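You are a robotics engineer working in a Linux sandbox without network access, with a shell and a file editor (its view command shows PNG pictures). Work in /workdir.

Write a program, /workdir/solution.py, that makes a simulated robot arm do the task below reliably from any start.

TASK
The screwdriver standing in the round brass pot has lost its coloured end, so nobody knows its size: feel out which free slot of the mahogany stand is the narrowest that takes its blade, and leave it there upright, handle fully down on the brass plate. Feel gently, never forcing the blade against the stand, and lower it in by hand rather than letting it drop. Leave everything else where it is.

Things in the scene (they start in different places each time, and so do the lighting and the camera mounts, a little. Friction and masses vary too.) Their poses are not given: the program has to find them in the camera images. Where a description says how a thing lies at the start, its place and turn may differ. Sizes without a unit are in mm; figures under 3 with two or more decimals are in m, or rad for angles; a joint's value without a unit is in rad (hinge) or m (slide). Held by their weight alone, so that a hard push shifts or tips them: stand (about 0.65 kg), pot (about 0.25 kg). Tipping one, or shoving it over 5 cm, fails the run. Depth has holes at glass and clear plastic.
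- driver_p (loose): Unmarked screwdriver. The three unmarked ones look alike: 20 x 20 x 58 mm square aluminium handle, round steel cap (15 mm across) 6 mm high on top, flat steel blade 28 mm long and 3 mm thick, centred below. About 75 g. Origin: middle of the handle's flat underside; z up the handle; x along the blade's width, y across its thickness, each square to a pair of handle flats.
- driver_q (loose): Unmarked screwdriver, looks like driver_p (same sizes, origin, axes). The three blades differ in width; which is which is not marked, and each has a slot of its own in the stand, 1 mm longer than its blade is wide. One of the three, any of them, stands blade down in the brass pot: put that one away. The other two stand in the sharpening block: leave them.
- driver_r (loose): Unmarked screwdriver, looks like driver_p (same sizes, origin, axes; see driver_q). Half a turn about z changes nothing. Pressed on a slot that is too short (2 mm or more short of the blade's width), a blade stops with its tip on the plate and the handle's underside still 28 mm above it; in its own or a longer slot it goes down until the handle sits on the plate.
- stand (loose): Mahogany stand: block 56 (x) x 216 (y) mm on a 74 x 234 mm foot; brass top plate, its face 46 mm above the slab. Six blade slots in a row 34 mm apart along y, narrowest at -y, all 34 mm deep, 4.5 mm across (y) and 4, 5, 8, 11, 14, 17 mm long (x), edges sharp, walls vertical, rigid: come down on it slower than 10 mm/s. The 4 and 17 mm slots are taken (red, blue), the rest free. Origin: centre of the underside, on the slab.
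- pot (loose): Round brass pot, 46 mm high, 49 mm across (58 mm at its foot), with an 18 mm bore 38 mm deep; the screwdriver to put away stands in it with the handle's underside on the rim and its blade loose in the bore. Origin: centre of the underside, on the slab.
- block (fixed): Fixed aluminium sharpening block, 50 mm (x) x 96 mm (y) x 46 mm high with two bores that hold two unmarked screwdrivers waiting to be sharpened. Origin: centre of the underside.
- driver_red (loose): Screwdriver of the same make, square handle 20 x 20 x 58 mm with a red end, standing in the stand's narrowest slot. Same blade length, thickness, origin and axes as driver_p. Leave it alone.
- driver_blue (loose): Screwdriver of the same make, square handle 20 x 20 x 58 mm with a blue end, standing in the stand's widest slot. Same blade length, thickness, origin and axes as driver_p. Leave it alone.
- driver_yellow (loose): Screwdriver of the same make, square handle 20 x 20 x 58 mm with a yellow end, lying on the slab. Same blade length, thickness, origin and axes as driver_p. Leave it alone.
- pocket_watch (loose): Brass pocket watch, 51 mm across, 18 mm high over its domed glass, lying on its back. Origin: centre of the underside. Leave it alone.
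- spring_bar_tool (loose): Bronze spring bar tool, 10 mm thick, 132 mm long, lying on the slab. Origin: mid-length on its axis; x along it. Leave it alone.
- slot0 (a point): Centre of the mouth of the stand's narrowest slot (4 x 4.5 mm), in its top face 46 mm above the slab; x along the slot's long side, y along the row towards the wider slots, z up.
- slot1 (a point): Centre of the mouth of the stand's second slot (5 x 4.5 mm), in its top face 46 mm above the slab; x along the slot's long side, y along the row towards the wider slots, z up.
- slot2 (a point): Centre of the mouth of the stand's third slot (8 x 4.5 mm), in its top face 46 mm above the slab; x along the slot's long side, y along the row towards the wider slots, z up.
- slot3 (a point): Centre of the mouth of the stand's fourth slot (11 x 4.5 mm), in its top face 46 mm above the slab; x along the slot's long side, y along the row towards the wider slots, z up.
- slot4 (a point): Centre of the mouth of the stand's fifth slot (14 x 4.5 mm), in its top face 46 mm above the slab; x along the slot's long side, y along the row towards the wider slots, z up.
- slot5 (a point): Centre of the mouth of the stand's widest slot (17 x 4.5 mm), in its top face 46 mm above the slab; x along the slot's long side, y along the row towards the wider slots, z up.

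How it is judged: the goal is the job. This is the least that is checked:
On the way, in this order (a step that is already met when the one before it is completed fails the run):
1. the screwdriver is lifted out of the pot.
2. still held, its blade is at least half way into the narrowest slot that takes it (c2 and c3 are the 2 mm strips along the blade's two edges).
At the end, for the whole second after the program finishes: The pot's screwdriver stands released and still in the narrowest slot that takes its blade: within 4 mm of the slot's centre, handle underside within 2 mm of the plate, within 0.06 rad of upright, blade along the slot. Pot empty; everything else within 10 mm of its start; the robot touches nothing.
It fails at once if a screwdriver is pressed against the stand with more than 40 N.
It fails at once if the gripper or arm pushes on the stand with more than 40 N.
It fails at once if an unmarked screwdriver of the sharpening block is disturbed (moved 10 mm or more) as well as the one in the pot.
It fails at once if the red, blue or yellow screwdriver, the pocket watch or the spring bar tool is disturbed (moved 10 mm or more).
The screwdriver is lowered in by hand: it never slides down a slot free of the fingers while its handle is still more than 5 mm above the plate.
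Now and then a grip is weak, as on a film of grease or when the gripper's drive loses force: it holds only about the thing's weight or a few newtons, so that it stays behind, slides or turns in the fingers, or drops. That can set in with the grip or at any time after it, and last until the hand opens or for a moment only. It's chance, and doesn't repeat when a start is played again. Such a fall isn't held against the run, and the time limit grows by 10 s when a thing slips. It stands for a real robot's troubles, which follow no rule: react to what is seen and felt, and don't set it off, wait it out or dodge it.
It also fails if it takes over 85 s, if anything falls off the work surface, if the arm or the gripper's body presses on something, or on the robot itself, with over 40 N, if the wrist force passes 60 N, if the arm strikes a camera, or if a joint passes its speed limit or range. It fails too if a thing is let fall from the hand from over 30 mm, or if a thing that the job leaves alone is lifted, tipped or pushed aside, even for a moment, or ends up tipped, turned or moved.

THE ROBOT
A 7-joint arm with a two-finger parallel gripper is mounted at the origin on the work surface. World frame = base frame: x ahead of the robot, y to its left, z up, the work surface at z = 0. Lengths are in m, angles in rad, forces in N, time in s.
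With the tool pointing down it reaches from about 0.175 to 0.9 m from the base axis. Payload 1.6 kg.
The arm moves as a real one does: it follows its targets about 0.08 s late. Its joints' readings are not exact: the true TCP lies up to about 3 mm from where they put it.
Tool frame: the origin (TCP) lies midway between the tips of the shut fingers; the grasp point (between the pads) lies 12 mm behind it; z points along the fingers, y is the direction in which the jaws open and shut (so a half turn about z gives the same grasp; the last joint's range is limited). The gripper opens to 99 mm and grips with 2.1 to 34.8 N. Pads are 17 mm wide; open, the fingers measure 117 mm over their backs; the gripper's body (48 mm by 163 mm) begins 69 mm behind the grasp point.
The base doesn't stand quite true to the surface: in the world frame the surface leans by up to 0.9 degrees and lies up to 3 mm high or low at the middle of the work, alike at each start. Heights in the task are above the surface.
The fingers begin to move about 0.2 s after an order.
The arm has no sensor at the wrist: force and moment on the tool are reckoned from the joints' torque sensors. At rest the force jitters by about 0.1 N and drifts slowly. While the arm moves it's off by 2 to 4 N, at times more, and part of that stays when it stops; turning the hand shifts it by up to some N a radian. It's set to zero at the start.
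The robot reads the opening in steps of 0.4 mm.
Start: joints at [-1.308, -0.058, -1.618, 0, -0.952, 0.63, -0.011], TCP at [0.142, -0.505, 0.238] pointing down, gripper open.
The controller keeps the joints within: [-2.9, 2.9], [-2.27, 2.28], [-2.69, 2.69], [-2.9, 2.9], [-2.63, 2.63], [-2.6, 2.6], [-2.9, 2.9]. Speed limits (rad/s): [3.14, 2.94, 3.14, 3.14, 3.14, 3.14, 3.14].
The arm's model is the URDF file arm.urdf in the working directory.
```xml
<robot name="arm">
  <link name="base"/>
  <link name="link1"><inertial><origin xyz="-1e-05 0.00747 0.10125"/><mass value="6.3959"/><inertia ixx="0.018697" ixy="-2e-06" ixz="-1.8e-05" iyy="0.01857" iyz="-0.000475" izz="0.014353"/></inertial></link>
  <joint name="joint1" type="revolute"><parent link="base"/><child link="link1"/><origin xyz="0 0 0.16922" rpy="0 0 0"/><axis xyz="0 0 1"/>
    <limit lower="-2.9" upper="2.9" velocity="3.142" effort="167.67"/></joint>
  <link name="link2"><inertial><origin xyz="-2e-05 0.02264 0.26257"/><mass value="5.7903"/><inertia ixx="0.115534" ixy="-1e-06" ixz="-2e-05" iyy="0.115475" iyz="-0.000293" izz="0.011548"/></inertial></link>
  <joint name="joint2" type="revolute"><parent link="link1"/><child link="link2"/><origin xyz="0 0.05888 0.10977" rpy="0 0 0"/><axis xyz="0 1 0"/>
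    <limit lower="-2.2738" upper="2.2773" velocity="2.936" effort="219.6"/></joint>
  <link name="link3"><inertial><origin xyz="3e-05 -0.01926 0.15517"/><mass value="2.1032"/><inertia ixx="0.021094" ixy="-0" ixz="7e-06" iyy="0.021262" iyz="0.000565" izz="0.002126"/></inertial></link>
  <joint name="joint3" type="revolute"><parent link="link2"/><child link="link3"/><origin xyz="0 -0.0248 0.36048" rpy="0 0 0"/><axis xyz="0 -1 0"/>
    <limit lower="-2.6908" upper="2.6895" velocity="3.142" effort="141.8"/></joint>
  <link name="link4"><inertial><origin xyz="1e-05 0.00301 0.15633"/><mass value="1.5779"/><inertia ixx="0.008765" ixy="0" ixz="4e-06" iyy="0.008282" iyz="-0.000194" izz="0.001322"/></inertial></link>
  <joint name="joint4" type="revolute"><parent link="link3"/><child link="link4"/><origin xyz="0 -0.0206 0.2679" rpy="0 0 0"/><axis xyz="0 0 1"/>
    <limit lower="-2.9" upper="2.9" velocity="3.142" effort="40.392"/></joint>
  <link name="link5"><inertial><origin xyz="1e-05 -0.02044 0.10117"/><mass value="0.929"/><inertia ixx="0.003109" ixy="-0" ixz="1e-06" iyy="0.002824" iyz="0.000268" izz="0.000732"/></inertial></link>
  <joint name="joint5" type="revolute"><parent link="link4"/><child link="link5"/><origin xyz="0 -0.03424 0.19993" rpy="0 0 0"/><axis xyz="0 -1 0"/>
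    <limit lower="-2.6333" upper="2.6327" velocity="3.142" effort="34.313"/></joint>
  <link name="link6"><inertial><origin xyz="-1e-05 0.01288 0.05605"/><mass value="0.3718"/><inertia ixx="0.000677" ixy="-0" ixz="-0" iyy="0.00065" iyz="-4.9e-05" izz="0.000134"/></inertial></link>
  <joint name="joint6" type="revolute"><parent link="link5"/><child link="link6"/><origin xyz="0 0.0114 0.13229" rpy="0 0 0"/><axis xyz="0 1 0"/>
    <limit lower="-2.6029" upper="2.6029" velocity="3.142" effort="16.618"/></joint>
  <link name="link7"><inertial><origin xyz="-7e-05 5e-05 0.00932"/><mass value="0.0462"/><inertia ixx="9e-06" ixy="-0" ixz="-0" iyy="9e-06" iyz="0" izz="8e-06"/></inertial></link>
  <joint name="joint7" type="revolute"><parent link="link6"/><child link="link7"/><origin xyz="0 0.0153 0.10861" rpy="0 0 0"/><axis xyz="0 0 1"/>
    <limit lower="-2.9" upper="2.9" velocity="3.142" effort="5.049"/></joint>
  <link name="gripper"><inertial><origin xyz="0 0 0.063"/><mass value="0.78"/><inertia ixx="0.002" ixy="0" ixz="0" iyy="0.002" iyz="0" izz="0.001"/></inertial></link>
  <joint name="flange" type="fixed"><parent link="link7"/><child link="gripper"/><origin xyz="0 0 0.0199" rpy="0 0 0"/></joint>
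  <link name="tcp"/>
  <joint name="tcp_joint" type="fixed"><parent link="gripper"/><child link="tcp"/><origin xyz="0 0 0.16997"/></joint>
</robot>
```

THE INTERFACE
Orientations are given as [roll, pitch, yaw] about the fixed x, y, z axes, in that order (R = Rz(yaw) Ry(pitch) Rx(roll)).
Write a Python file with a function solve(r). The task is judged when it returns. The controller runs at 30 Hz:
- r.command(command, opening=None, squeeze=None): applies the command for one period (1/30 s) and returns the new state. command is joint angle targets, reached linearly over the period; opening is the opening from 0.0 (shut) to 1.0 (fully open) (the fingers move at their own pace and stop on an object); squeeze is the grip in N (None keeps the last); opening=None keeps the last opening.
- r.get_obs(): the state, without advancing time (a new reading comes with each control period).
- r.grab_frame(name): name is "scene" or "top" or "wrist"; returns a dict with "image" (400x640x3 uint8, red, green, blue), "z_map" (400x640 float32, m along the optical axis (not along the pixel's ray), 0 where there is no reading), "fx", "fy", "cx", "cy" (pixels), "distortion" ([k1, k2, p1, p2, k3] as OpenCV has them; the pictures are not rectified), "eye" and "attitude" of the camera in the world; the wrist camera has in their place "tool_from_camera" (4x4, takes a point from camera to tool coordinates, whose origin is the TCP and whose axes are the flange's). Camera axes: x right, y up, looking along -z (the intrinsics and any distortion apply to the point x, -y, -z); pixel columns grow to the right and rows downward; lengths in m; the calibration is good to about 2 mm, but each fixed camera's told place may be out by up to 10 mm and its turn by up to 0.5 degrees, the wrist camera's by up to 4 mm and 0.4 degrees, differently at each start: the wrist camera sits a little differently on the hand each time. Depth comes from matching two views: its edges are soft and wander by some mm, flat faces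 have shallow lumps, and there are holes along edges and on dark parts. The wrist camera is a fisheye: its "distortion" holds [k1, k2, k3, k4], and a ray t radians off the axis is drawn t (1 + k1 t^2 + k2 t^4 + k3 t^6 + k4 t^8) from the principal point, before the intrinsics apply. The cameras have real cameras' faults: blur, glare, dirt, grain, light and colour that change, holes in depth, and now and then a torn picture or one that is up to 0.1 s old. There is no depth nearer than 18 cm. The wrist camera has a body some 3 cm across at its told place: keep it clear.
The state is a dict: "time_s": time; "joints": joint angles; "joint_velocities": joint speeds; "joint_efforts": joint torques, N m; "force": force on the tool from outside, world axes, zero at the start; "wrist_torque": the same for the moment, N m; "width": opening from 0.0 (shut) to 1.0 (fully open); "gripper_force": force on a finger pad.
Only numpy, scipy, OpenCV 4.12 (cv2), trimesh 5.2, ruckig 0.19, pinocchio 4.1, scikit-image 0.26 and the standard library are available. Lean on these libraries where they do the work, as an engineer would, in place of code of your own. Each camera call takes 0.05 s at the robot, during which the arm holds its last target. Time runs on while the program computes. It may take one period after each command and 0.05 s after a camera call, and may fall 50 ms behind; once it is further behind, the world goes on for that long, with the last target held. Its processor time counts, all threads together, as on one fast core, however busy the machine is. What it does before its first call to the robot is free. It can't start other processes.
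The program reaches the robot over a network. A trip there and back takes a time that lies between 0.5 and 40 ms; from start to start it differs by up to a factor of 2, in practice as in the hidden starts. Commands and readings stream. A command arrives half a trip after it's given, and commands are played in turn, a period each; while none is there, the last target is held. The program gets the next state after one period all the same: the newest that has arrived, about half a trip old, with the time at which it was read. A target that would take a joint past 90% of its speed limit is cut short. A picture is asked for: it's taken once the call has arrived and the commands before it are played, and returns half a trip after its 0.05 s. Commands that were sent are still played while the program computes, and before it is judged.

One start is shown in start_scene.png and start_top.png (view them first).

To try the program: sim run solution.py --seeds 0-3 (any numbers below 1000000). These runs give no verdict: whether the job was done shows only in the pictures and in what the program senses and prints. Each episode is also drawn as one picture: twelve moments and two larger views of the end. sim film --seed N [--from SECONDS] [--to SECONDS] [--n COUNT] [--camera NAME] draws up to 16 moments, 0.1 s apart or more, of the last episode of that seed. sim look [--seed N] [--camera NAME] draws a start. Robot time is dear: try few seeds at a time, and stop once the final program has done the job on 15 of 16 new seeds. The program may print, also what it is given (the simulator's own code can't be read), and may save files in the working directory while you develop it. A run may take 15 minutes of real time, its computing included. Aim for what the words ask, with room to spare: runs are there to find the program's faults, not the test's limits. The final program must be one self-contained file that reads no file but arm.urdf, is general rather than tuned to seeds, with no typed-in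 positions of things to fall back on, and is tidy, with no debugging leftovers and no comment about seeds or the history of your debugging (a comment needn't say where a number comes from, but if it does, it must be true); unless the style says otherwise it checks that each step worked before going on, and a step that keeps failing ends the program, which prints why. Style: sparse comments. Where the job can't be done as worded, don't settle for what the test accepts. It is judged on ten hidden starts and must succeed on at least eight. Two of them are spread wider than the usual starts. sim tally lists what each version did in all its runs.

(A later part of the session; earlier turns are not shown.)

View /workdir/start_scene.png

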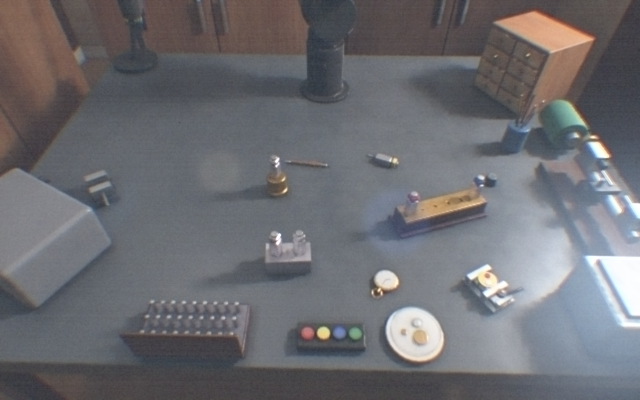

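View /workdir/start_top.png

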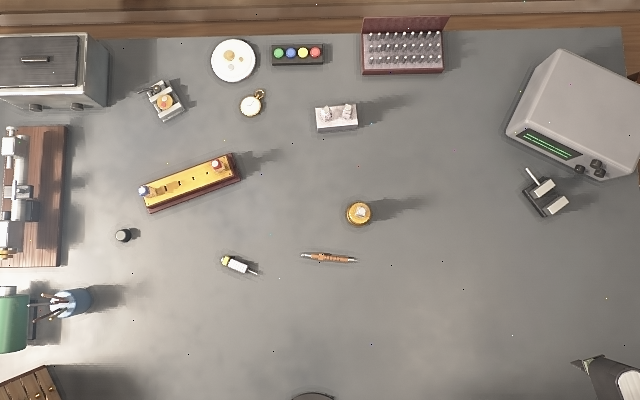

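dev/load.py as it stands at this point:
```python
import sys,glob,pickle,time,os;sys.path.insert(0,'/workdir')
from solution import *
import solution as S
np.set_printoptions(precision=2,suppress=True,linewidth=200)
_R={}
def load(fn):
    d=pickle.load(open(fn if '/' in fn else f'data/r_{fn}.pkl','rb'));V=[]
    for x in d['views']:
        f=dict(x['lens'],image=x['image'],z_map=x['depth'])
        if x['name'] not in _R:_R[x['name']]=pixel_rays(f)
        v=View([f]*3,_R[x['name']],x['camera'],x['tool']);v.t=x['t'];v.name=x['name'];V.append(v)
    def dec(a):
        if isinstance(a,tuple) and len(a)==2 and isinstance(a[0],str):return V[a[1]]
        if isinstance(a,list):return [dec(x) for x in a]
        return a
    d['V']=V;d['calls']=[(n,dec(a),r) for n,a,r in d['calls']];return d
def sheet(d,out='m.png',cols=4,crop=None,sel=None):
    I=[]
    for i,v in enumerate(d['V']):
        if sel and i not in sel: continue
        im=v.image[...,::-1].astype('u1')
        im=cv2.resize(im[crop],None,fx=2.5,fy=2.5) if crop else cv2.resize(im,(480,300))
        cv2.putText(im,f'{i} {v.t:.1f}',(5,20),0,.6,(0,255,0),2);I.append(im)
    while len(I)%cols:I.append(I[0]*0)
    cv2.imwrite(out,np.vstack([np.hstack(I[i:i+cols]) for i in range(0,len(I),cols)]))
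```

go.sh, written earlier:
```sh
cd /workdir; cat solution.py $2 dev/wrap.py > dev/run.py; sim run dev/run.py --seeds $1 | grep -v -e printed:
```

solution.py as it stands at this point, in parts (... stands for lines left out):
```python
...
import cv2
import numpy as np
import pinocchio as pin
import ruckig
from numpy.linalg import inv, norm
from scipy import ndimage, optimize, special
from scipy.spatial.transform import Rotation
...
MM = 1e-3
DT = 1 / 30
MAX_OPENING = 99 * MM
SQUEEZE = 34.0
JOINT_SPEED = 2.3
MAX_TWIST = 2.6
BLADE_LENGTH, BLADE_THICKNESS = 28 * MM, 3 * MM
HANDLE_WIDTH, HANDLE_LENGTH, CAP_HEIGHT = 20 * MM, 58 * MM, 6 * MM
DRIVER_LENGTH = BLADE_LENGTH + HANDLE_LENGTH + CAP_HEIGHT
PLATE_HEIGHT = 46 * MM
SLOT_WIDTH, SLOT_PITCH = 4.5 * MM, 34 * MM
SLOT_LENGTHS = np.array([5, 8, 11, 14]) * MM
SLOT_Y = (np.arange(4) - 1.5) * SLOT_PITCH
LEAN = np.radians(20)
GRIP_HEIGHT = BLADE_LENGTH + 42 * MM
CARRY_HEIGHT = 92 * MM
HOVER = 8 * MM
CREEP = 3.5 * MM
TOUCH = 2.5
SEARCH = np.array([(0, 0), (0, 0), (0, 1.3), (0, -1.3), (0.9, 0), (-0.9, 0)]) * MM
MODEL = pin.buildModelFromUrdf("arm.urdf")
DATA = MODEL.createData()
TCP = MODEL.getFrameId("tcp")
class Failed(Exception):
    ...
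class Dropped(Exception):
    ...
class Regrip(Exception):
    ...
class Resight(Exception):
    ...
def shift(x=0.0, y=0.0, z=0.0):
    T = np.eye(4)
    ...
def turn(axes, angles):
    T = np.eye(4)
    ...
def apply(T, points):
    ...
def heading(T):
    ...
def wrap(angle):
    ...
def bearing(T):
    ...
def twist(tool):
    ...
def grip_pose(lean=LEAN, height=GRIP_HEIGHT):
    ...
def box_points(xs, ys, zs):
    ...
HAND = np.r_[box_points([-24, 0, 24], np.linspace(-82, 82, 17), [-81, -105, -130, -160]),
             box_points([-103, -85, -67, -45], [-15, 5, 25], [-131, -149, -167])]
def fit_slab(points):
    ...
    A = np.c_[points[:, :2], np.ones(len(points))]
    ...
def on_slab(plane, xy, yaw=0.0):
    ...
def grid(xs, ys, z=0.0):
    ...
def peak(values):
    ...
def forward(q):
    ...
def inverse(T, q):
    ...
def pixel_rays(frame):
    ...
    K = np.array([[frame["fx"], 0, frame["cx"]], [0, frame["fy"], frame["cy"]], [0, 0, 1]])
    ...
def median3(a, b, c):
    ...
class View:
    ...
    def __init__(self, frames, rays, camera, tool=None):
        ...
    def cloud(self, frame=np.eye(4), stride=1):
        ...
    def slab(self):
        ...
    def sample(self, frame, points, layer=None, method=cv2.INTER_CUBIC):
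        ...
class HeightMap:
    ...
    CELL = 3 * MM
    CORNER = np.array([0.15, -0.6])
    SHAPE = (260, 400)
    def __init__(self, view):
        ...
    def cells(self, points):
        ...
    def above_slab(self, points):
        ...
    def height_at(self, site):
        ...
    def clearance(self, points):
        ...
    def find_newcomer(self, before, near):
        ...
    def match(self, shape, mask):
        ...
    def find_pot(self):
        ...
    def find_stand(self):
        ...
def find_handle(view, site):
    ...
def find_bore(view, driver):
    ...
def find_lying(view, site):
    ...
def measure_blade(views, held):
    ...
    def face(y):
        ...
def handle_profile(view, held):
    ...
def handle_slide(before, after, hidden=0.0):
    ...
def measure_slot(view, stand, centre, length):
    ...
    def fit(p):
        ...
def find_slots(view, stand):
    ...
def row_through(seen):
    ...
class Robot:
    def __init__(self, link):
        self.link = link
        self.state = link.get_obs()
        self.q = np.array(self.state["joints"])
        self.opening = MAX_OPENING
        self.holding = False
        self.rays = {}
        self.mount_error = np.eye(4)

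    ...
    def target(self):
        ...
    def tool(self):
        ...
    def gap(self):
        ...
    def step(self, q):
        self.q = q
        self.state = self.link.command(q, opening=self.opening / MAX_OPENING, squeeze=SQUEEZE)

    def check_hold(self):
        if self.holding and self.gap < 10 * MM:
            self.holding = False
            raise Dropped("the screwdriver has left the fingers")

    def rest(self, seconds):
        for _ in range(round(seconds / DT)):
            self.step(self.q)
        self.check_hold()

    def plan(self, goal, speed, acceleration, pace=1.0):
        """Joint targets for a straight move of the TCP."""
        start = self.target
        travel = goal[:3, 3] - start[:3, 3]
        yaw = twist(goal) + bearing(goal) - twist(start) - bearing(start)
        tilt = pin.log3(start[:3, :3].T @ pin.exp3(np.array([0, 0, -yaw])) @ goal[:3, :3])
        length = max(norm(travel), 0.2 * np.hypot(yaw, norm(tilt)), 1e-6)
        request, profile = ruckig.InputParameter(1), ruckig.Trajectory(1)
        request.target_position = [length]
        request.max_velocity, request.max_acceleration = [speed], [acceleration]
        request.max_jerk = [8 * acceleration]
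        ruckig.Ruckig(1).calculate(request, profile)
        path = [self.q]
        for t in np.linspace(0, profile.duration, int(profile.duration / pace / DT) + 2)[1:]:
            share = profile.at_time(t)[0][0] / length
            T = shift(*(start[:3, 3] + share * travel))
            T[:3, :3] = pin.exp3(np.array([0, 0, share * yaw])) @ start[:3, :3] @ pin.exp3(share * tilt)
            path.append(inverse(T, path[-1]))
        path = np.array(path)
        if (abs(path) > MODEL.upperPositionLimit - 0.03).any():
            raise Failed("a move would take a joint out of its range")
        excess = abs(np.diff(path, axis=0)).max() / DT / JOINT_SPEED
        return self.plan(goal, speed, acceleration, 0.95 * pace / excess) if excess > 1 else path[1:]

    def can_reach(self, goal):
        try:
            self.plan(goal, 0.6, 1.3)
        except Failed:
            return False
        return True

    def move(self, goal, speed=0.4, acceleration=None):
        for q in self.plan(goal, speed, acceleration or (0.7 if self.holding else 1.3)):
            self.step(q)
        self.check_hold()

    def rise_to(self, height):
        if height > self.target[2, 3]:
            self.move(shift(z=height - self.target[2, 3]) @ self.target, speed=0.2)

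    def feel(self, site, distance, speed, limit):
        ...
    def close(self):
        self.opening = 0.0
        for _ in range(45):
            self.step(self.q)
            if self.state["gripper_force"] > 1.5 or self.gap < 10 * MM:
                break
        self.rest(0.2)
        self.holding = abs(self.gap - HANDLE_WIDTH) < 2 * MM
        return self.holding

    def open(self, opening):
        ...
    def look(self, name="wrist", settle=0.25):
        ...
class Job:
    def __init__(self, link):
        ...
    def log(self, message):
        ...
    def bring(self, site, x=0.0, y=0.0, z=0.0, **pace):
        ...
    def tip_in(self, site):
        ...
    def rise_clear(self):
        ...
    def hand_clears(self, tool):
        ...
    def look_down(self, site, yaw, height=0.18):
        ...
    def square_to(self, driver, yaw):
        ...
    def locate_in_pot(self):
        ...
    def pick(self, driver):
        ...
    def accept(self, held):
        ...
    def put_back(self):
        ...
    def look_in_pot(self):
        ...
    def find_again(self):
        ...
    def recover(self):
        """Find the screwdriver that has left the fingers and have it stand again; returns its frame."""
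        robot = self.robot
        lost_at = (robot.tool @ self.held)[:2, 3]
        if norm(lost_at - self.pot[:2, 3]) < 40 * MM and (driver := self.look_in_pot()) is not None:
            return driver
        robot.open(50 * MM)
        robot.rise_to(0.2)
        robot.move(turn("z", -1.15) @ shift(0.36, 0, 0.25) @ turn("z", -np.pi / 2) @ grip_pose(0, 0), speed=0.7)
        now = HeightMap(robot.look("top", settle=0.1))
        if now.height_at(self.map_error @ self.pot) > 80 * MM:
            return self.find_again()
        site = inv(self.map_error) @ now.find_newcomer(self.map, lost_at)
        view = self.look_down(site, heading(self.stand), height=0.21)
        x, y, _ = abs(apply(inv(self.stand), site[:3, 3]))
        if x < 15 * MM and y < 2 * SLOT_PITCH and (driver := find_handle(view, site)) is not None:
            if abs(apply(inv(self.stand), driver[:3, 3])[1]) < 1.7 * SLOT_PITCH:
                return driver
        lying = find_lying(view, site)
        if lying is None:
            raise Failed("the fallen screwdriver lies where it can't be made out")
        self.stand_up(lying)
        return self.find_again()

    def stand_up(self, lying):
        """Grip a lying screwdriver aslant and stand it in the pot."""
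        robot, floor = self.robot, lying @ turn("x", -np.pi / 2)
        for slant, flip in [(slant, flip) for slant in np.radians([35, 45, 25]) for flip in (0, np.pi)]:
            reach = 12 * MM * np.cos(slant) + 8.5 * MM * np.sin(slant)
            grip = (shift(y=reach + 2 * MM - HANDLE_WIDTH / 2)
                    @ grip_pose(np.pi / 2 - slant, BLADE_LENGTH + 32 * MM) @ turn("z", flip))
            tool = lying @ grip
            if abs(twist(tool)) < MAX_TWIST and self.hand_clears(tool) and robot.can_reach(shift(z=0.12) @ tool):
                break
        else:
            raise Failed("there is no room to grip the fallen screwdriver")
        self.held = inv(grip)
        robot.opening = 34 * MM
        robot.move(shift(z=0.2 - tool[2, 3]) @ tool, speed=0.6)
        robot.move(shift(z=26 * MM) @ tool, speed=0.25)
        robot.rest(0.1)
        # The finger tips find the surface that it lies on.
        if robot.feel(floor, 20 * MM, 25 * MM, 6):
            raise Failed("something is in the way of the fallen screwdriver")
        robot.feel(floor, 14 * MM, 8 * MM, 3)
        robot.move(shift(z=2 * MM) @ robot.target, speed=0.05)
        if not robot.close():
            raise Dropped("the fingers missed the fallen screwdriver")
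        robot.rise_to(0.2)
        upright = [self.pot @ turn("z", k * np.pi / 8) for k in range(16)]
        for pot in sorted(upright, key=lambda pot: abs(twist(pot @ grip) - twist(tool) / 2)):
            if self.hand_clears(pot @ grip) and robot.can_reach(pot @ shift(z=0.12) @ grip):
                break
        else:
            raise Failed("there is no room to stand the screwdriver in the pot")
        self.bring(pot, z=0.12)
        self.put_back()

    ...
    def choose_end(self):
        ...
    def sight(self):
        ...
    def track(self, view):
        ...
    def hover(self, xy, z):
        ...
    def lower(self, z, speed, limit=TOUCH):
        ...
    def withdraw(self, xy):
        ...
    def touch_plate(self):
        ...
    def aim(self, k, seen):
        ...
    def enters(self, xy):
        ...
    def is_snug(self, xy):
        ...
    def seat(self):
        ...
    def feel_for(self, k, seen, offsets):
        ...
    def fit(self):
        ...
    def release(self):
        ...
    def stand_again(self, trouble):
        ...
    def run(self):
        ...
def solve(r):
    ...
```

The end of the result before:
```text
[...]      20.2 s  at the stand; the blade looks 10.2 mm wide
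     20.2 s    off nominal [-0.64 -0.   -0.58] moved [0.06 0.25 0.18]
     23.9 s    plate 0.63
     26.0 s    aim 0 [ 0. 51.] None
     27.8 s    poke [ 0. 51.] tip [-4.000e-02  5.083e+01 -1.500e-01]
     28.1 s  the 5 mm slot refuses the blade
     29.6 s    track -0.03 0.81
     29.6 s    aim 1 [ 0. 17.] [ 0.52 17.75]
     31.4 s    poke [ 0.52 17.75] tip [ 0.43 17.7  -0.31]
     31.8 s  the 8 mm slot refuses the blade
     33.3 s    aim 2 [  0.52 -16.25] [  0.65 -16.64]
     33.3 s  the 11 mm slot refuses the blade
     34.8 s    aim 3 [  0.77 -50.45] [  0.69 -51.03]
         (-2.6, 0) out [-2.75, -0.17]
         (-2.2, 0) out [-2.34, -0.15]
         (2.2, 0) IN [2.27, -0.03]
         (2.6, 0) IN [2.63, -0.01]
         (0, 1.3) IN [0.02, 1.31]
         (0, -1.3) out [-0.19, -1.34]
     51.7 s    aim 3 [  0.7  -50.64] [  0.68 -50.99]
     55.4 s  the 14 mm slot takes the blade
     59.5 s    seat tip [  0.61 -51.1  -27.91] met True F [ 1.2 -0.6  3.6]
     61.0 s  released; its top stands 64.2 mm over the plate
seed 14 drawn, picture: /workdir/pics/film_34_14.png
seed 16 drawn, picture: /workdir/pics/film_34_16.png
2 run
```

```bash
cd /workdir; cat > dev/t7.py <<'E'
import sys;sys.path.insert(0,'dev')
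from load import *
rows=[]
for fn in sorted(glob.glob('data/r_*'),key=os.path.getmtime)[-6:]:
    d=load(fn);I=[]
    for c in [c for c in d['calls'] if c[0]=='measure_slot'][5:7]:
        v,st,g,L=c[1];s=5e-5;im=v.sample(st@shift(*c[2]),grid(np.arange(-200,201)*s,np.arange(140,-141,-1)*s)).clip(0,255).astype('u1')[...,::-1].copy()
        h=int(L/2/s)
        for a,b in(((200-h,140-45),(200-h,140-15)),((200+h,140-45),(200+h,140-15)),((170,95),(230,95)),((170,185),(230,185))):cv2.line(im,a,b,(0,255,0),1)
        I.append(im)
    c=[c for c in d['calls'] if c[0]=='measure_blade' and len(c[1][0])==2][0]
    for v in c[1][0]:
        im=v.sample(v.tool@c[2][1],grid(np.arange(-200,201)*s,np.arange(-80,201)*s,.0015)[...,[0,2,1]]).clip(0,255).astype('u1')[...,::-1].copy()
        for x in(100,300): cv2.line(im,(x,120),(x,200),(0,255,0),1)
        cv2.line(im,(160,80),(240,80),(0,255,0),1);I.append(im)
    rows.append(np.hstack(I))
cv2.imwrite('m.png',np.vstack(rows))
E
python dev/t7.py
```

View /workdir/m.png

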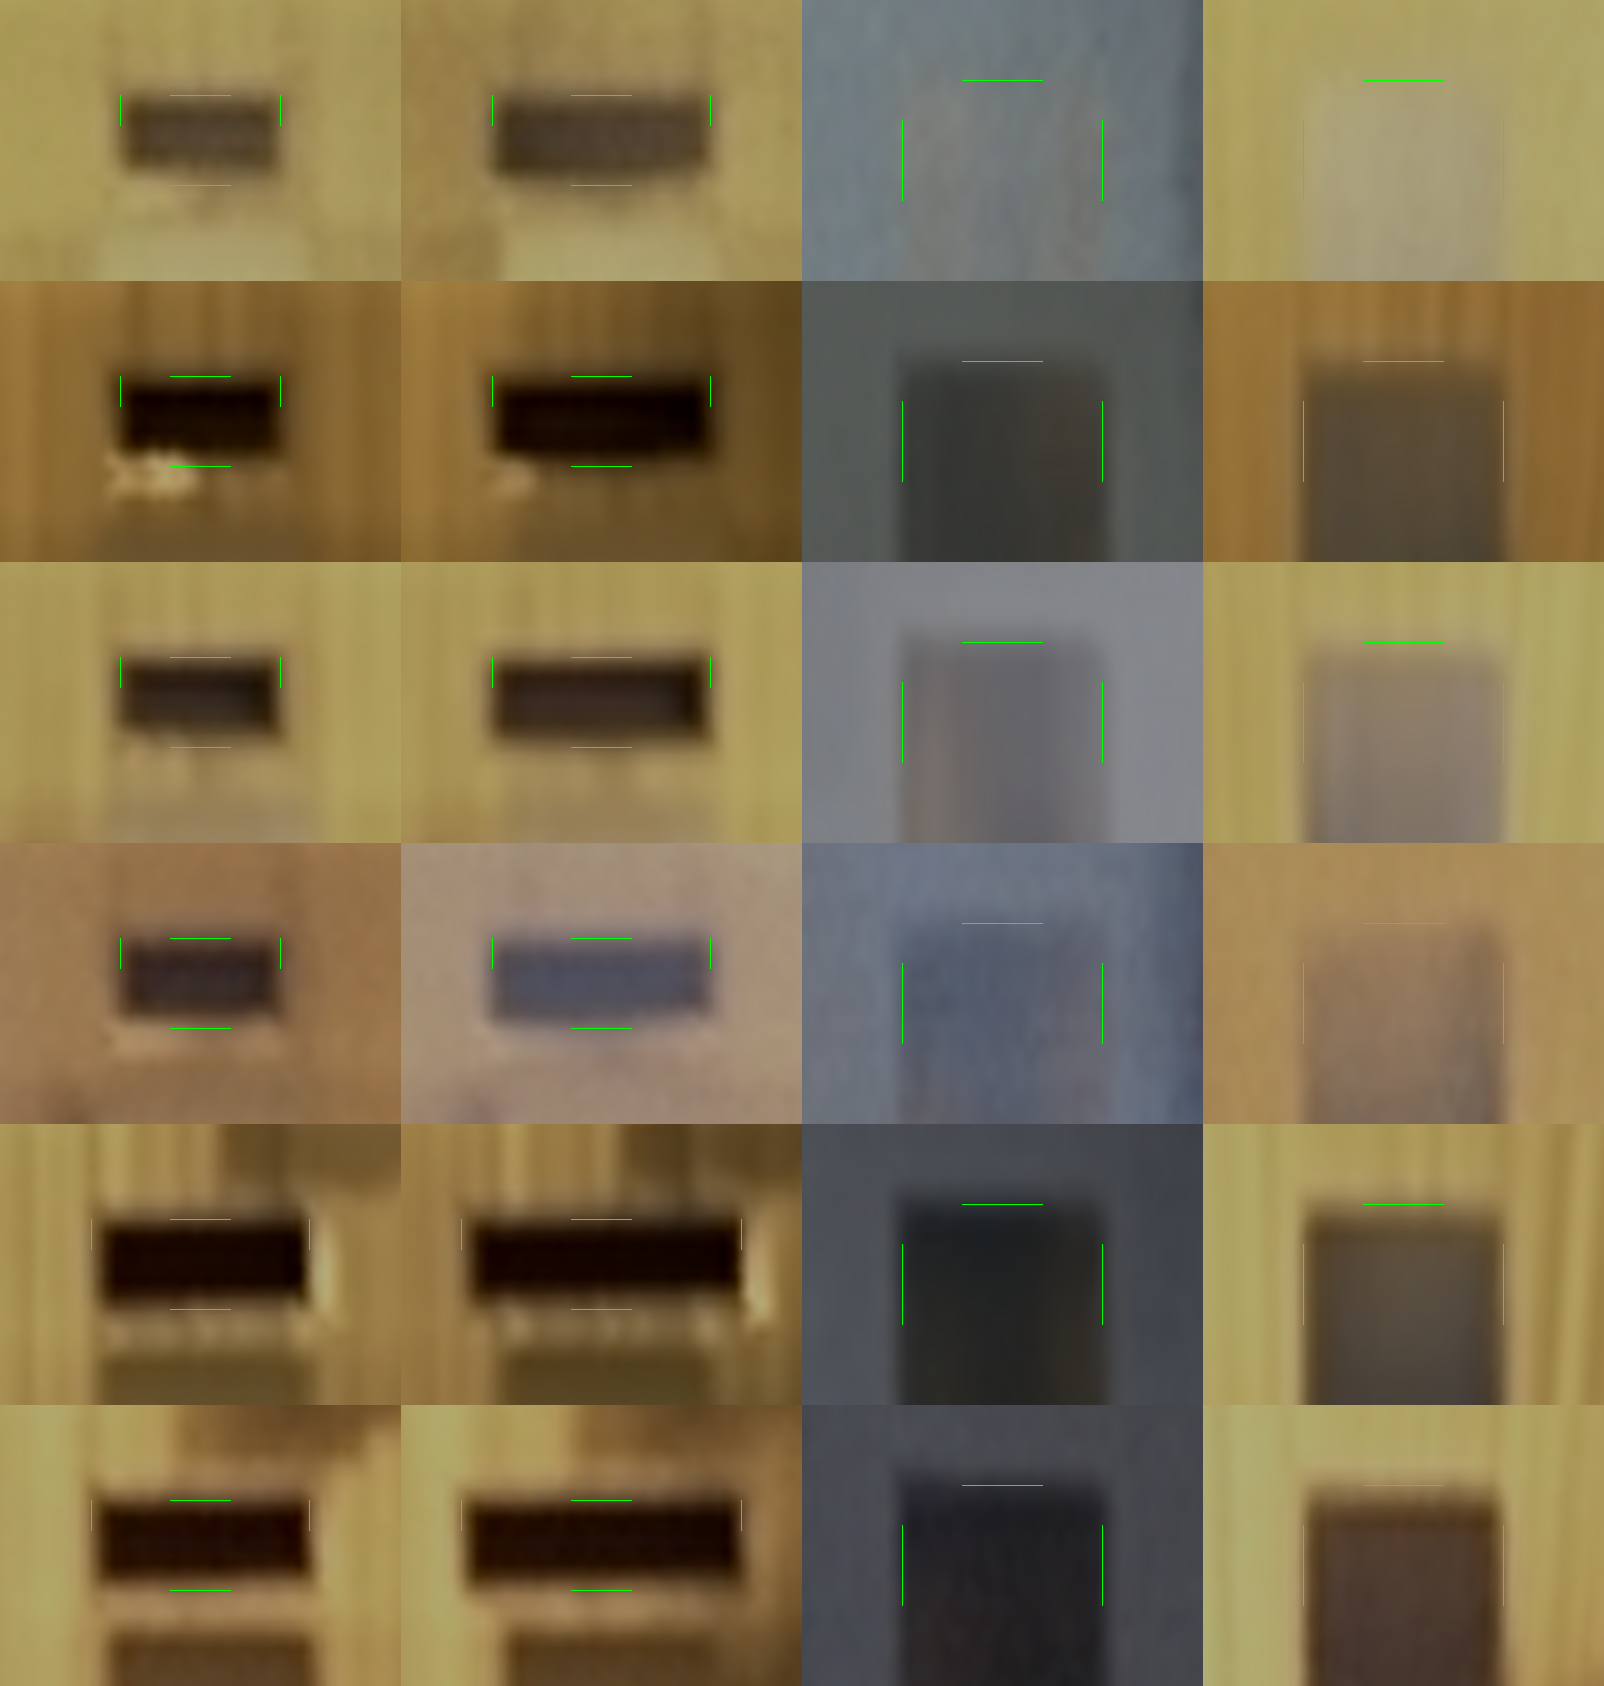

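```bash
cd /workdir; cat > dev/t8.py <<'E'
import sys;sys.path.insert(0,'dev')
from load import *
ls=optimize.least_squares;last=[]
def spy(*a,**k):
    r=ls(*a,**k);last.append(r.x);return r
optimize.least_squares=spy
for fn in sorted(glob.glob('data/r_*'),key=os.path.getmtime):
    d=load(fn);o=[]
    for c in [c for c in d['calls'] if c[0]=='measure_slot'][4:7]:
        measure_slot(*c[1]);x=last[-1];o+=[c[1][3]*500-x[3],x[1]-x[2]]
    print(fn,np.array(o[::2]),np.array(o[1::2]))
E
python dev/t8.py
```

```text
data/r_bbcb50ea.pkl [ 0.06 -0.35 -0.11] [4.21 4.71 4.58]
data/r_4c188c85.pkl [-0.05] [3.44]
data/r_6eaa68eb.pkl [-0.04 -0.11  0.05] [3.34 3.5  4.09]
data/r_ad718cd5.pkl [-0.07 -0.22 -0.02] [4.   4.37 4.56]
data/r_ea76b933.pkl [-0.15 -0.15 -0.14] [4.12 4.18 4.44]
data/r_a2f709e8.pkl [-0.07 -0.14 -0.07] [3.57 3.74 4.16]
data/r_e94b5b3b.pkl [-0.07 -0.27 -0.33] [4.12 4.56 4.91]
data/r_901fc0c6.pkl [ 0.03 -0.08  0.06] [3.36 3.72 3.85]
data/r_afb042dd.pkl [-0.06 -0.16 -0.01] [4.38 4.45 4.39]
data/r_622dc7f9.pkl [-0.01 -0.06  0.04] [3.82 3.84 4.04]
data/r_a9f91bb7.pkl [-0.01 -0.08  0.03] [3.81 3.96 4.43]
data/r_84b2a3c9.pkl [-0.1  -0.22 -0.02] [3.52 3.83 4.31]
data/r_a7202a39.pkl [-0.15 -0.16 -0.01] [4.01 3.99 4.36]
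data/r_bd7f148b.pkl [-0.07 -0.16 -0.1 ] [4.02 3.93 4.31]
data/r_8b2c8555.pkl [0.27 0.27 0.21] [4.93 4.4  4.16]
data/r_f4757548.pkl [0.11 0.06 0.12] [4.26 4.29 4.16]
```

```bash
cd /workdir; cat > dev/drop.py <<'E'

PLAN={'fa87821a':('sight',1.4,.5),'4c188c85':('pick',2.75,.5),'6eaa68eb':('touch_plate',1.2,.5),'bbcb50ea':('sight',3.0,.5),
 'e94b5b3b':('feel_for',1.0,.5),'ea76b933':('sight',.2,.5),'a2f709e8':('seat',.5,.5),'ad718cd5':('sight',1.9,.5),'901fc0c6':('touch_plate',.1,.5),'a9f91bb7':('sight',1.1,.5),'afb042dd':('feel_for',5.,.5),'622dc7f9':('sight',2.4,.5)}
def _inject(rec):
    st={'t':None}
    def hook(name):
        f=getattr(Job,name)
        def w(self,*a):
            if st['t'] is None and PLAN[rec.tag][0]==name: st['t']=self.robot.state['time_s']+PLAN[rec.tag][1];print('INJECT drop at',round(st['t'],1),name)
            return f(self,*a)
        setattr(Job,name,w)
    for n in('pick','sight','touch_plate','feel_for','seat'):hook(n)
    cmd=rec.command
    def command(q,**k):
        t=rec.log[-1][2]['time_s'] if rec.log else 0
        if st['t'] and st['t']<t<st['t']+PLAN[rec.tag][2] and k['opening']==0:k['opening']=.215
        return cmd(q,**k)
    rec.command=command
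E
bash dev/go.sh 2-5 dev/drop.py
```

```text
seed 2: ran (60.83 s, 0.52 s of it while the program computed)
  peaks (forces smoothed over 0.04 s; joint_speed as a share of its limit): {'wrist_N': 5.14, 'joint_speed': 0.7}
    tag fa87821a
      8.1 s  lifted; the blade looks 10.1 mm wide
    INJECT drop at 9.5 sight
     11.1 s  the screwdriver has left the fingers
     33.2 s  lifted; the blade looks 10.5 mm wide
     36.7 s  at the stand; the blade looks 10.1 mm wide
     36.7 s    off nominal [ 0.75 -2.21 -3.57] moved [-0.09 -0.16 -0.06]
     40.6 s    plate -0.30
     42.8 s    aim 0 [ 0. 51.] None
     44.6 s    poke [ 0. 51.] tip [-0.07 50.81 -0.41]
     45.0 s  the 5 mm slot refuses the blade
     46.5 s    track -0.04 0.77
     46.5 s    aim 1 [ 0. 17.] [ 0.9 17.3]
     48.3 s    poke [ 0.9 17.3] tip [ 0.8  17.19 -0.51]
     48.7 s  the 8 mm slot refuses the blade
     50.2 s    aim 2 [  0.9 -16.7] [  1.12 -16.93]
     53.9 s  the 11 mm slot takes the blade
     58.0 s    seat tip [  1.12 -17.01 -27.97] met True F [-2.3 -1.4  5.3]
     59.5 s  released; its top stands 64.7 mm over the plate
seed 3: ran (49.98 s, 0.47 s of it while the program computed)
  peaks (forces smoothed over 0.04 s; joint_speed as a share of its limit): {'wrist_N': 10.27, 'joint_speed': 0.7}
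    tag 4c188c85
    INJECT drop at 7.2 pick
      7.7 s  lifted; the blade looks 0.0 mm wide
      8.4 s  the screwdriver has left the fingers
     13.8 s  lifted; the blade looks 3.2 mm wide
     21.7 s  lifted; the blade looks 10.4 mm wide
     26.1 s  at the stand; the blade looks 10.0 mm wide
     26.1 s    off nominal [ 1.36 -0.43 -1.55] moved [0.14 0.04 0.39]
     29.8 s    plate 0.61
     31.9 s    aim 0 [ 0. 51.] None
     33.7 s    poke [ 0. 51.] tip [-0.1  50.77 -0.2 ]
     34.1 s  the 5 mm slot refuses the blade
     35.6 s    track -0.04 0.79
     35.6 s    aim 1 [ 0. 17.] [ 1.02 17.45]
     37.4 s    poke [ 1.02 17.45] tip [ 0.85 17.33 -0.39]
     37.8 s  the 8 mm slot refuses the blade
     39.3 s    aim 2 [  1.02 -16.55] [  1.31 -16.75]
     43.0 s  the 11 mm slot takes the blade
     47.1 s    seat tip [  1.43 -16.84 -27.98] met True F [-1.9  0.4  3.1]
     48.6 s  released; its top stands 64.6 mm over the plate
seed 4: ran (67.03 s, 0.6 s of it while the program computed)
  peaks (forces smoothed over 0.04 s; joint_speed as a share of its limit): {'wrist_N': 6.32, 'joint_speed': 0.75}
    tag 6eaa68eb
      7.9 s  lifted; the blade looks 10.4 mm wide
     12.5 s  at the stand; the blade looks 9.9 mm wide
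     12.5 s    off nominal [0.62 0.42 0.07] moved [-0.15  0.4   1.59]
    INJECT drop at 13.7 touch_plate
     14.2 s    track -16.34 0.85
     14.2 s  the handle slid -16.3 mm in the fingers
     14.2 s  the screwdriver has slipped in the air, and may have turned
     15.2 s  the screwdriver has left the fingers
     38.6 s  lifted; the blade looks 10.4 mm wide
     42.7 s  at the stand; the blade looks 9.9 mm wide
     42.7 s    off nominal [-0.26 -2.86 -2.72] moved [-0.19 -0.07  0.34]
     46.8 s    plate -0.60
     49.0 s    aim 0 [ 0. 51.] None
     50.8 s    poke [ 0. 51.] tip [-0.25 50.74 -0.09]
     51.1 s  the 5 mm slot refuses the blade
     52.6 s    track 0.05 0.83
     52.6 s    aim 1 [ 0. 17.] [ 1.26 17.41]
     54.5 s    poke [ 1.26 17.41] tip [ 1.02 17.23 -0.31]
     54.9 s  the 8 mm slot refuses the blade
     56.4 s    aim 2 [  1.26 -16.59] [  1.15 -16.57]
     60.0 s  the 11 mm slot takes the blade
     64.1 s    seat tip [  1.06 -16.69 -27.75] met True F [-1.4 -1.8  3.9]
     65.6 s  released; its top stands 64.3 mm over the plate
seed 5: ran (26.02 s, 0.47 s of it while the program computed)
  peaks (forces smoothed over 0.04 s; joint_speed as a share of its limit): {'wrist_N': 4.8, 'joint_speed': 0.71}
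    tag bbcb50ea
      7.5 s  lifted; the blade looks 10.5 mm wide
    INJECT drop at 10.5 sight
     11.3 s  the screwdriver has left the fingers
    Stopped: a move would take a joint out of its range.
seed 2 drawn, picture: /workdir/pics/film_38_2.png
seed 3 drawn, picture: /workdir/pics/film_38_3.png
seed 4 drawn, picture: /workdir/pics/film_38_4.png
seed 5 drawn, picture: /workdir/pics/film_38_5.png
4 run
```

```bash
cd /workdir; sim film --seed 4 --from 13 --to 35 --n 16; python - <<'E'
import sys;sys.path.insert(0,'dev')
from load import *
d=load('bbcb50ea');sheet(d,'m.png',cols=3)
for q,k,o in d['log'][-300::15]:print(round(o['time_s'],1),q,forward(q)[:3,3],round(twist(forward(q)),2))
E
```

View /workdir/pics/film_38_5.png

```text
picture: /workdir/pics/part_0_4.png
14.5 [-1.01 -0.58 -2.01 -0.   -1.16  0.55  0.18] [ 0.18 -0.28  0.23] -0.19
15.0 [-0.17 -0.53 -2.01 -0.   -1.12  0.54  1.19] [ 0.35 -0.05  0.22] -1.21
15.5 [ 0.34  0.03 -1.6  -0.   -0.88  0.63  1.87] [0.52 0.19 0.2 ] -1.89
16.0 [ 0.44  0.3  -1.33  0.   -0.79  0.72  2.06] [0.6  0.29 0.2 ] -2.07
16.7 [ 0.43  0.29 -1.34  0.01 -0.79  0.72  2.01] [0.59 0.29 0.2 ] -2.03
17.2 [ 0.26  0.29 -1.36  0.24 -0.83  0.75  1.23] [0.58 0.26 0.2 ] -1.4
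17.7 [ 0.21  0.57 -1.05  0.24 -0.92  1.11  0.48] [0.56 0.22 0.2 ] -0.58
18.2 [ 0.23  0.62 -1.    0.2  -0.93  1.16  0.37] [0.56 0.21 0.2 ] -0.45
18.7 [ 0.23  0.7  -1.09  0.18 -0.87  1.05  0.34] [0.56 0.21 0.09] -0.45
19.2 [ 0.23  0.73 -1.1   0.18 -0.86  1.03  0.33] [0.56 0.21 0.06] -0.45
19.7 [ 0.23  0.74 -1.11  0.18 -0.85  1.02  0.33] [0.56 0.21 0.05] -0.45
20.2 [ 0.23  0.74 -1.11  0.18 -0.84  1.02  0.33] [0.56 0.21 0.05] -0.45
20.7 [ 0.23  0.75 -1.11  0.18 -0.84  1.01  0.33] [0.56 0.21 0.04] -0.45
21.2 [ 0.23  0.75 -1.11  0.18 -0.84  1.02  0.33] [0.56 0.21 0.05] -0.45
21.7 [ 0.23  0.75 -1.11  0.18 -0.84  1.02  0.33] [0.56 0.21 0.05] -0.45
22.2 [ 0.23  0.67 -1.07  0.19 -0.89  1.08  0.35] [0.56 0.21 0.12] -0.45
22.7 [ 0.23  0.62 -1.    0.2  -0.93  1.17  0.37] [0.56 0.21 0.2 ] -0.45
23.2 [ 0.19  0.46 -1.16  0.15 -0.94  1.02  0.36] [0.55 0.17 0.2 ] -0.44
23.7 [ 0.03 -0.17 -1.82 -0.06 -0.91  0.47  0.38] [ 0.52 -0.    0.2 ] -0.34
24.2 [-0.11 -0.71 -2.4  -0.46 -0.79 -0.02  0.67] [ 0.48 -0.19  0.19] -0.2
```

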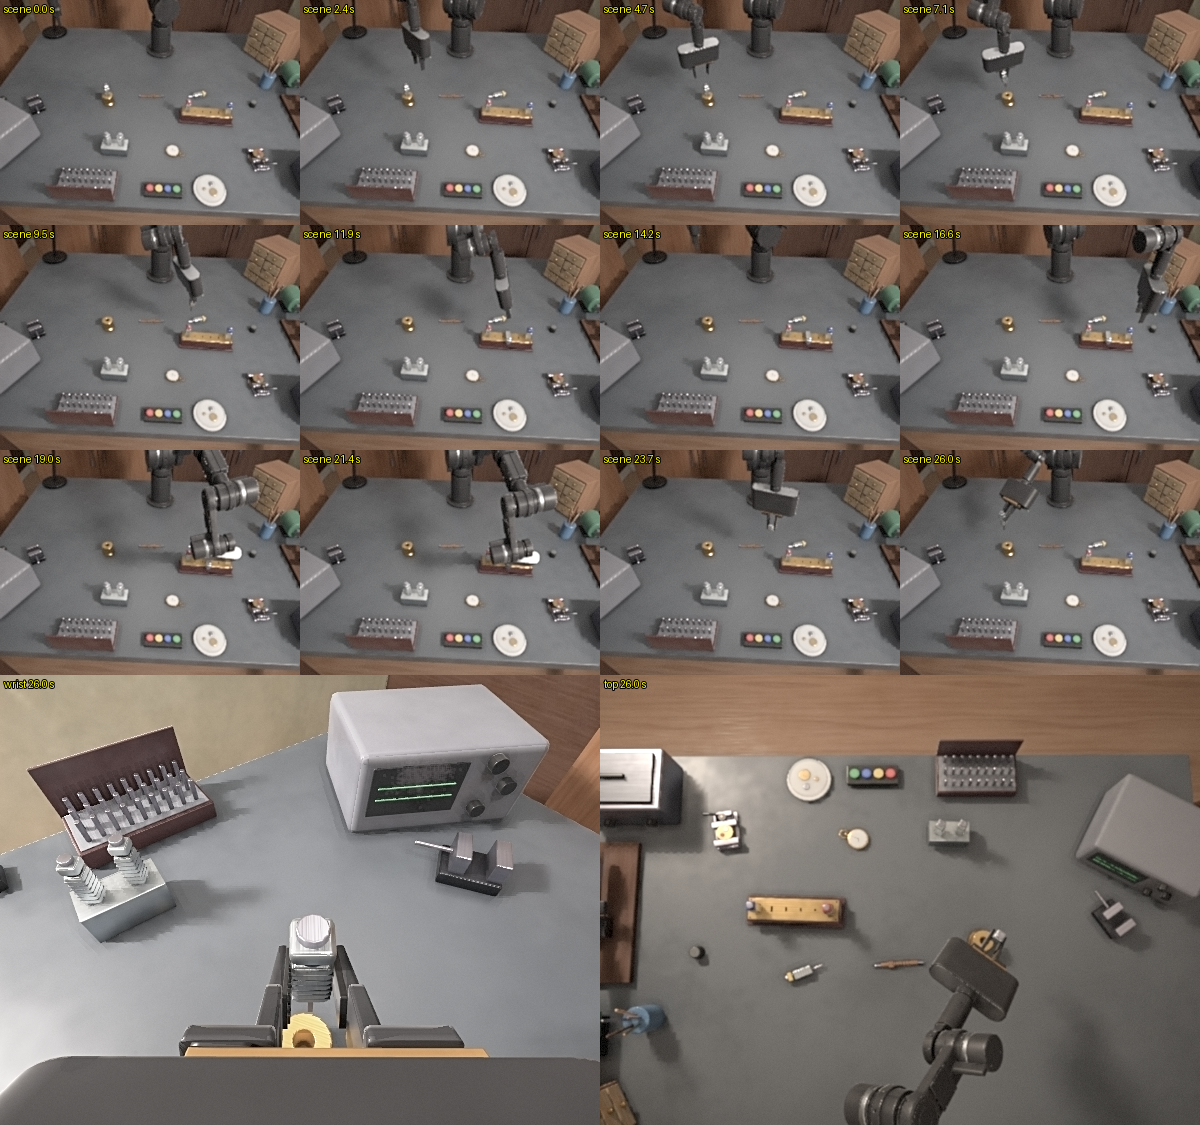

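```bash
cd /workdir; python - <<'E'
s=open('solution.py').read()
def rep(a,b):
    global s
    assert s.count(a)==1,(s.count(a),a)
    s=s.replace(a,b)
def between(a,b,new):
    global s
    i=s.index(a);j=s.index(b,i);s=s[:i]+new+s[j:]
# plan becomes a free function
i=s.index('    def plan(self');j=s.index('    def can_reach');body=s[i:j];s=s[:i]+s[j:]
body='\n'.join(l[4:] for l in body.split('\n'))
body=body.replace('plan(self, goal','plan(q, goal').replace('self.target','forward(q)').replace('[self.q]','[q]').replace('self.plan(goal','plan(q, goal')
rep('\n# Cameras\n','\n'+body+'\n# Cameras\n')
between('    def can_reach','    def move(self','''    def can_reach(self, *goals):
        """Whether the arm can go through poses in turn, staying well inside its joints' ranges."""
        q = self.q
        for goal in goals:
            try:
                q = plan(q, goal, 0.6, 1.3)[-1]
            except Failed:
                return False
            if (abs(q) > MODEL.upperPositionLimit - 0.25).any():
                return False
        return True

''')
rep("self.plan(goal, speed","plan(self.q, goal, speed")
rep("robot.can_reach(shift(z=0.12) @ tool)","robot.can_reach(above, tool)")
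rep("            tool = lying @ grip\n","            tool = lying @ grip\n            above = shift(z=0.2 - tool[2, 3]) @ tool\n")
rep("robot.move(shift(z=0.2 - tool[2, 3]) @ tool, speed=0.6)","robot.move(above, speed=0.6)")
rep("robot.can_reach(pot @ shift(z=0.12) @ grip)","robot.can_reach(pot @ shift(z=0.12) @ grip, pot @ grip)")
rep('''        for pot in sorted(upright, key=lambda pot: abs(twist(pot @ grip) - twist(tool) / 2)):''','''        # The arm is most at ease with the hand leaning to one side of its reach.
        for pot in sorted(upright, key=lambda pot: abs(abs(twist(pot @ grip)) - 1.5) + 0.1 * abs(twist(pot @ grip) - twist(tool))):''')
rep('''squeeze=SQUEEZE)
''','''squeeze=SQUEEZE)
        if self.holding and self.gap > 10 * MM:
            self.last_held_at = q
''')
rep("        self.holding = False\n        self.rays","        self.holding = False\n        self.last_held_at = self.q\n        self.rays")
rep("        self.holding = abs(self.gap - HANDLE_WIDTH) < 2 * MM\n","        self.holding, self.last_held_at = abs(self.gap - HANDLE_WIDTH) < 2 * MM, self.q\n")
rep("lost_at = (robot.tool @ self.held)[:2, 3]","lost_at = (forward(robot.last_held_at) @ self.held)[:2, 3]")
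open('solution.py','w').write(s)
E
bash dev/go.sh 5-9 dev/drop.py | grep -v -e aim -e poke -e nominal -e refuses
```

View /workdir/pics/part_0_4.png

```text
seed 5: ran (72.49 s, 0.63 s of it while the program computed)
  peaks (forces smoothed over 0.04 s; joint_speed as a share of its limit): {'wrist_N': 7.48, 'joint_speed': 0.7}
    tag bbcb50ea
      7.5 s  lifted; the blade looks 10.4 mm wide
    INJECT drop at 10.5 sight
     11.5 s  the screwdriver has left the fingers
     35.6 s  lifted; the blade looks 3.2 mm wide
     43.6 s  lifted; the blade looks 10.3 mm wide
     47.8 s  at the stand; the blade looks 10.4 mm wide
     52.1 s    plate -1.58
     58.0 s    track -0.01 0.84
     65.4 s  the 11 mm slot takes the blade
     69.6 s    seat tip [  0.37 -17.61 -27.99] met True F [-2.8 -1.2  2.2]
     71.1 s  released; its top stands 64.9 mm over the plate
seed 6: ran (75.78 s, 0.66 s of it while the program computed)
  peaks (forces smoothed over 0.04 s; joint_speed as a share of its limit): {'wrist_N': 4.93, 'joint_speed': 0.7}
    tag e94b5b3b
      7.9 s  lifted; the blade looks 2.6 mm wide
     15.7 s  lifted; the blade looks 10.5 mm wide
     20.1 s  at the stand; the blade looks 10.3 mm wide
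     25.2 s    plate -2.69
    INJECT drop at 26.6 feel_for
     27.4 s    track -5.35 0.88
     27.4 s  the handle slid -5.4 mm in the fingers
     27.4 s  the screwdriver has slipped in the air, and may have turned
     30.8 s  at the stand; the blade looks 10.5 mm wide
     30.8 s  the screwdriver has slid in the fingers
     42.5 s  lifted; the blade looks 10.5 mm wide
     46.9 s  at the stand; the blade looks 10.6 mm wide
     51.9 s    plate -2.53
     57.8 s    track -0.07 0.75
     68.7 s  the 11 mm slot takes the blade
     72.9 s    seat tip [  1.26 -17.83 -27.9 ] met True F [-1.5 -2.5  2.7]
     74.4 s  released; its top stands 65.6 mm over the plate
seed 7: ran (52.73 s, 0.6 s of it while the program computed)
  peaks (forces smoothed over 0.04 s; joint_speed as a share of its limit): {'wrist_N': 4.78, 'joint_speed': 0.7}
    tag ea76b933
      8.3 s  lifted; the blade looks 10.3 mm wide
    INJECT drop at 8.5 sight
     11.6 s  the screwdriver has left the fingers
     17.0 s  lifted; the blade looks 3.7 mm wide
     24.9 s  lifted; the blade looks 10.3 mm wide
     28.9 s  at the stand; the blade looks 9.9 mm wide
     32.7 s    plate 0.34
     38.5 s    track -0.01 0.83
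     45.7 s  the 11 mm slot takes the blade
     49.8 s    seat tip [  1.72 -16.   -27.91] met True F [ 1.3 -0.5  4.3]
     51.3 s  released; its top stands 63.0 mm over the plate
seed 8: ran (40.06 s, 0.53 s of it while the program computed)
  peaks (forces smoothed over 0.04 s; joint_speed as a share of its limit): {'wrist_N': 6.52, 'joint_speed': 0.69}
    tag a2f709e8
      7.5 s  lifted; the blade looks 3.6 mm wide
     15.4 s  lifted; the blade looks 8.4 mm wide
     19.0 s  at the stand; the blade looks 10.6 mm wide
     22.7 s    plate 0.74
     35.5 s  the 11 mm slot takes the blade
    INJECT drop at 36.0 seat
     37.1 s    track -14.60 0.90
     37.1 s  the handle slid -14.6 mm in the fingers
     37.1 s    seat tip [ -0.83  17.49 -28.74] met True F [-0.9  1.1  5.4]
     38.6 s  released; its top stands 64.4 mm over the plate
seed 9: ran (24.78 s, 0.35 s of it while the program computed)
  peaks (forces smoothed over 0.04 s; joint_speed as a share of its limit): {'wrist_N': 5.44, 'joint_speed': 0.71}
    tag ad718cd5
      7.9 s  lifted; the blade looks 10.0 mm wide
      7.9 s  the screwdriver has slid in the fingers
     16.3 s  lifted; the blade looks 10.2 mm wide
    INJECT drop at 18.2 sight
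     19.0 s  the screwdriver has left the fingers
    Stopped: there is no room to grip the fallen screwdriver.
seed 5 drawn, picture: /workdir/pics/film_43_5.png
seed 6 drawn, picture: /workdir/pics/film_43_6.png
seed 7 drawn, picture: /workdir/pics/film_43_7.png
seed 8 drawn, picture: /workdir/pics/film_43_8.png
seed 9 drawn, picture: /workdir/pics/film_43_9.png
5 run
```

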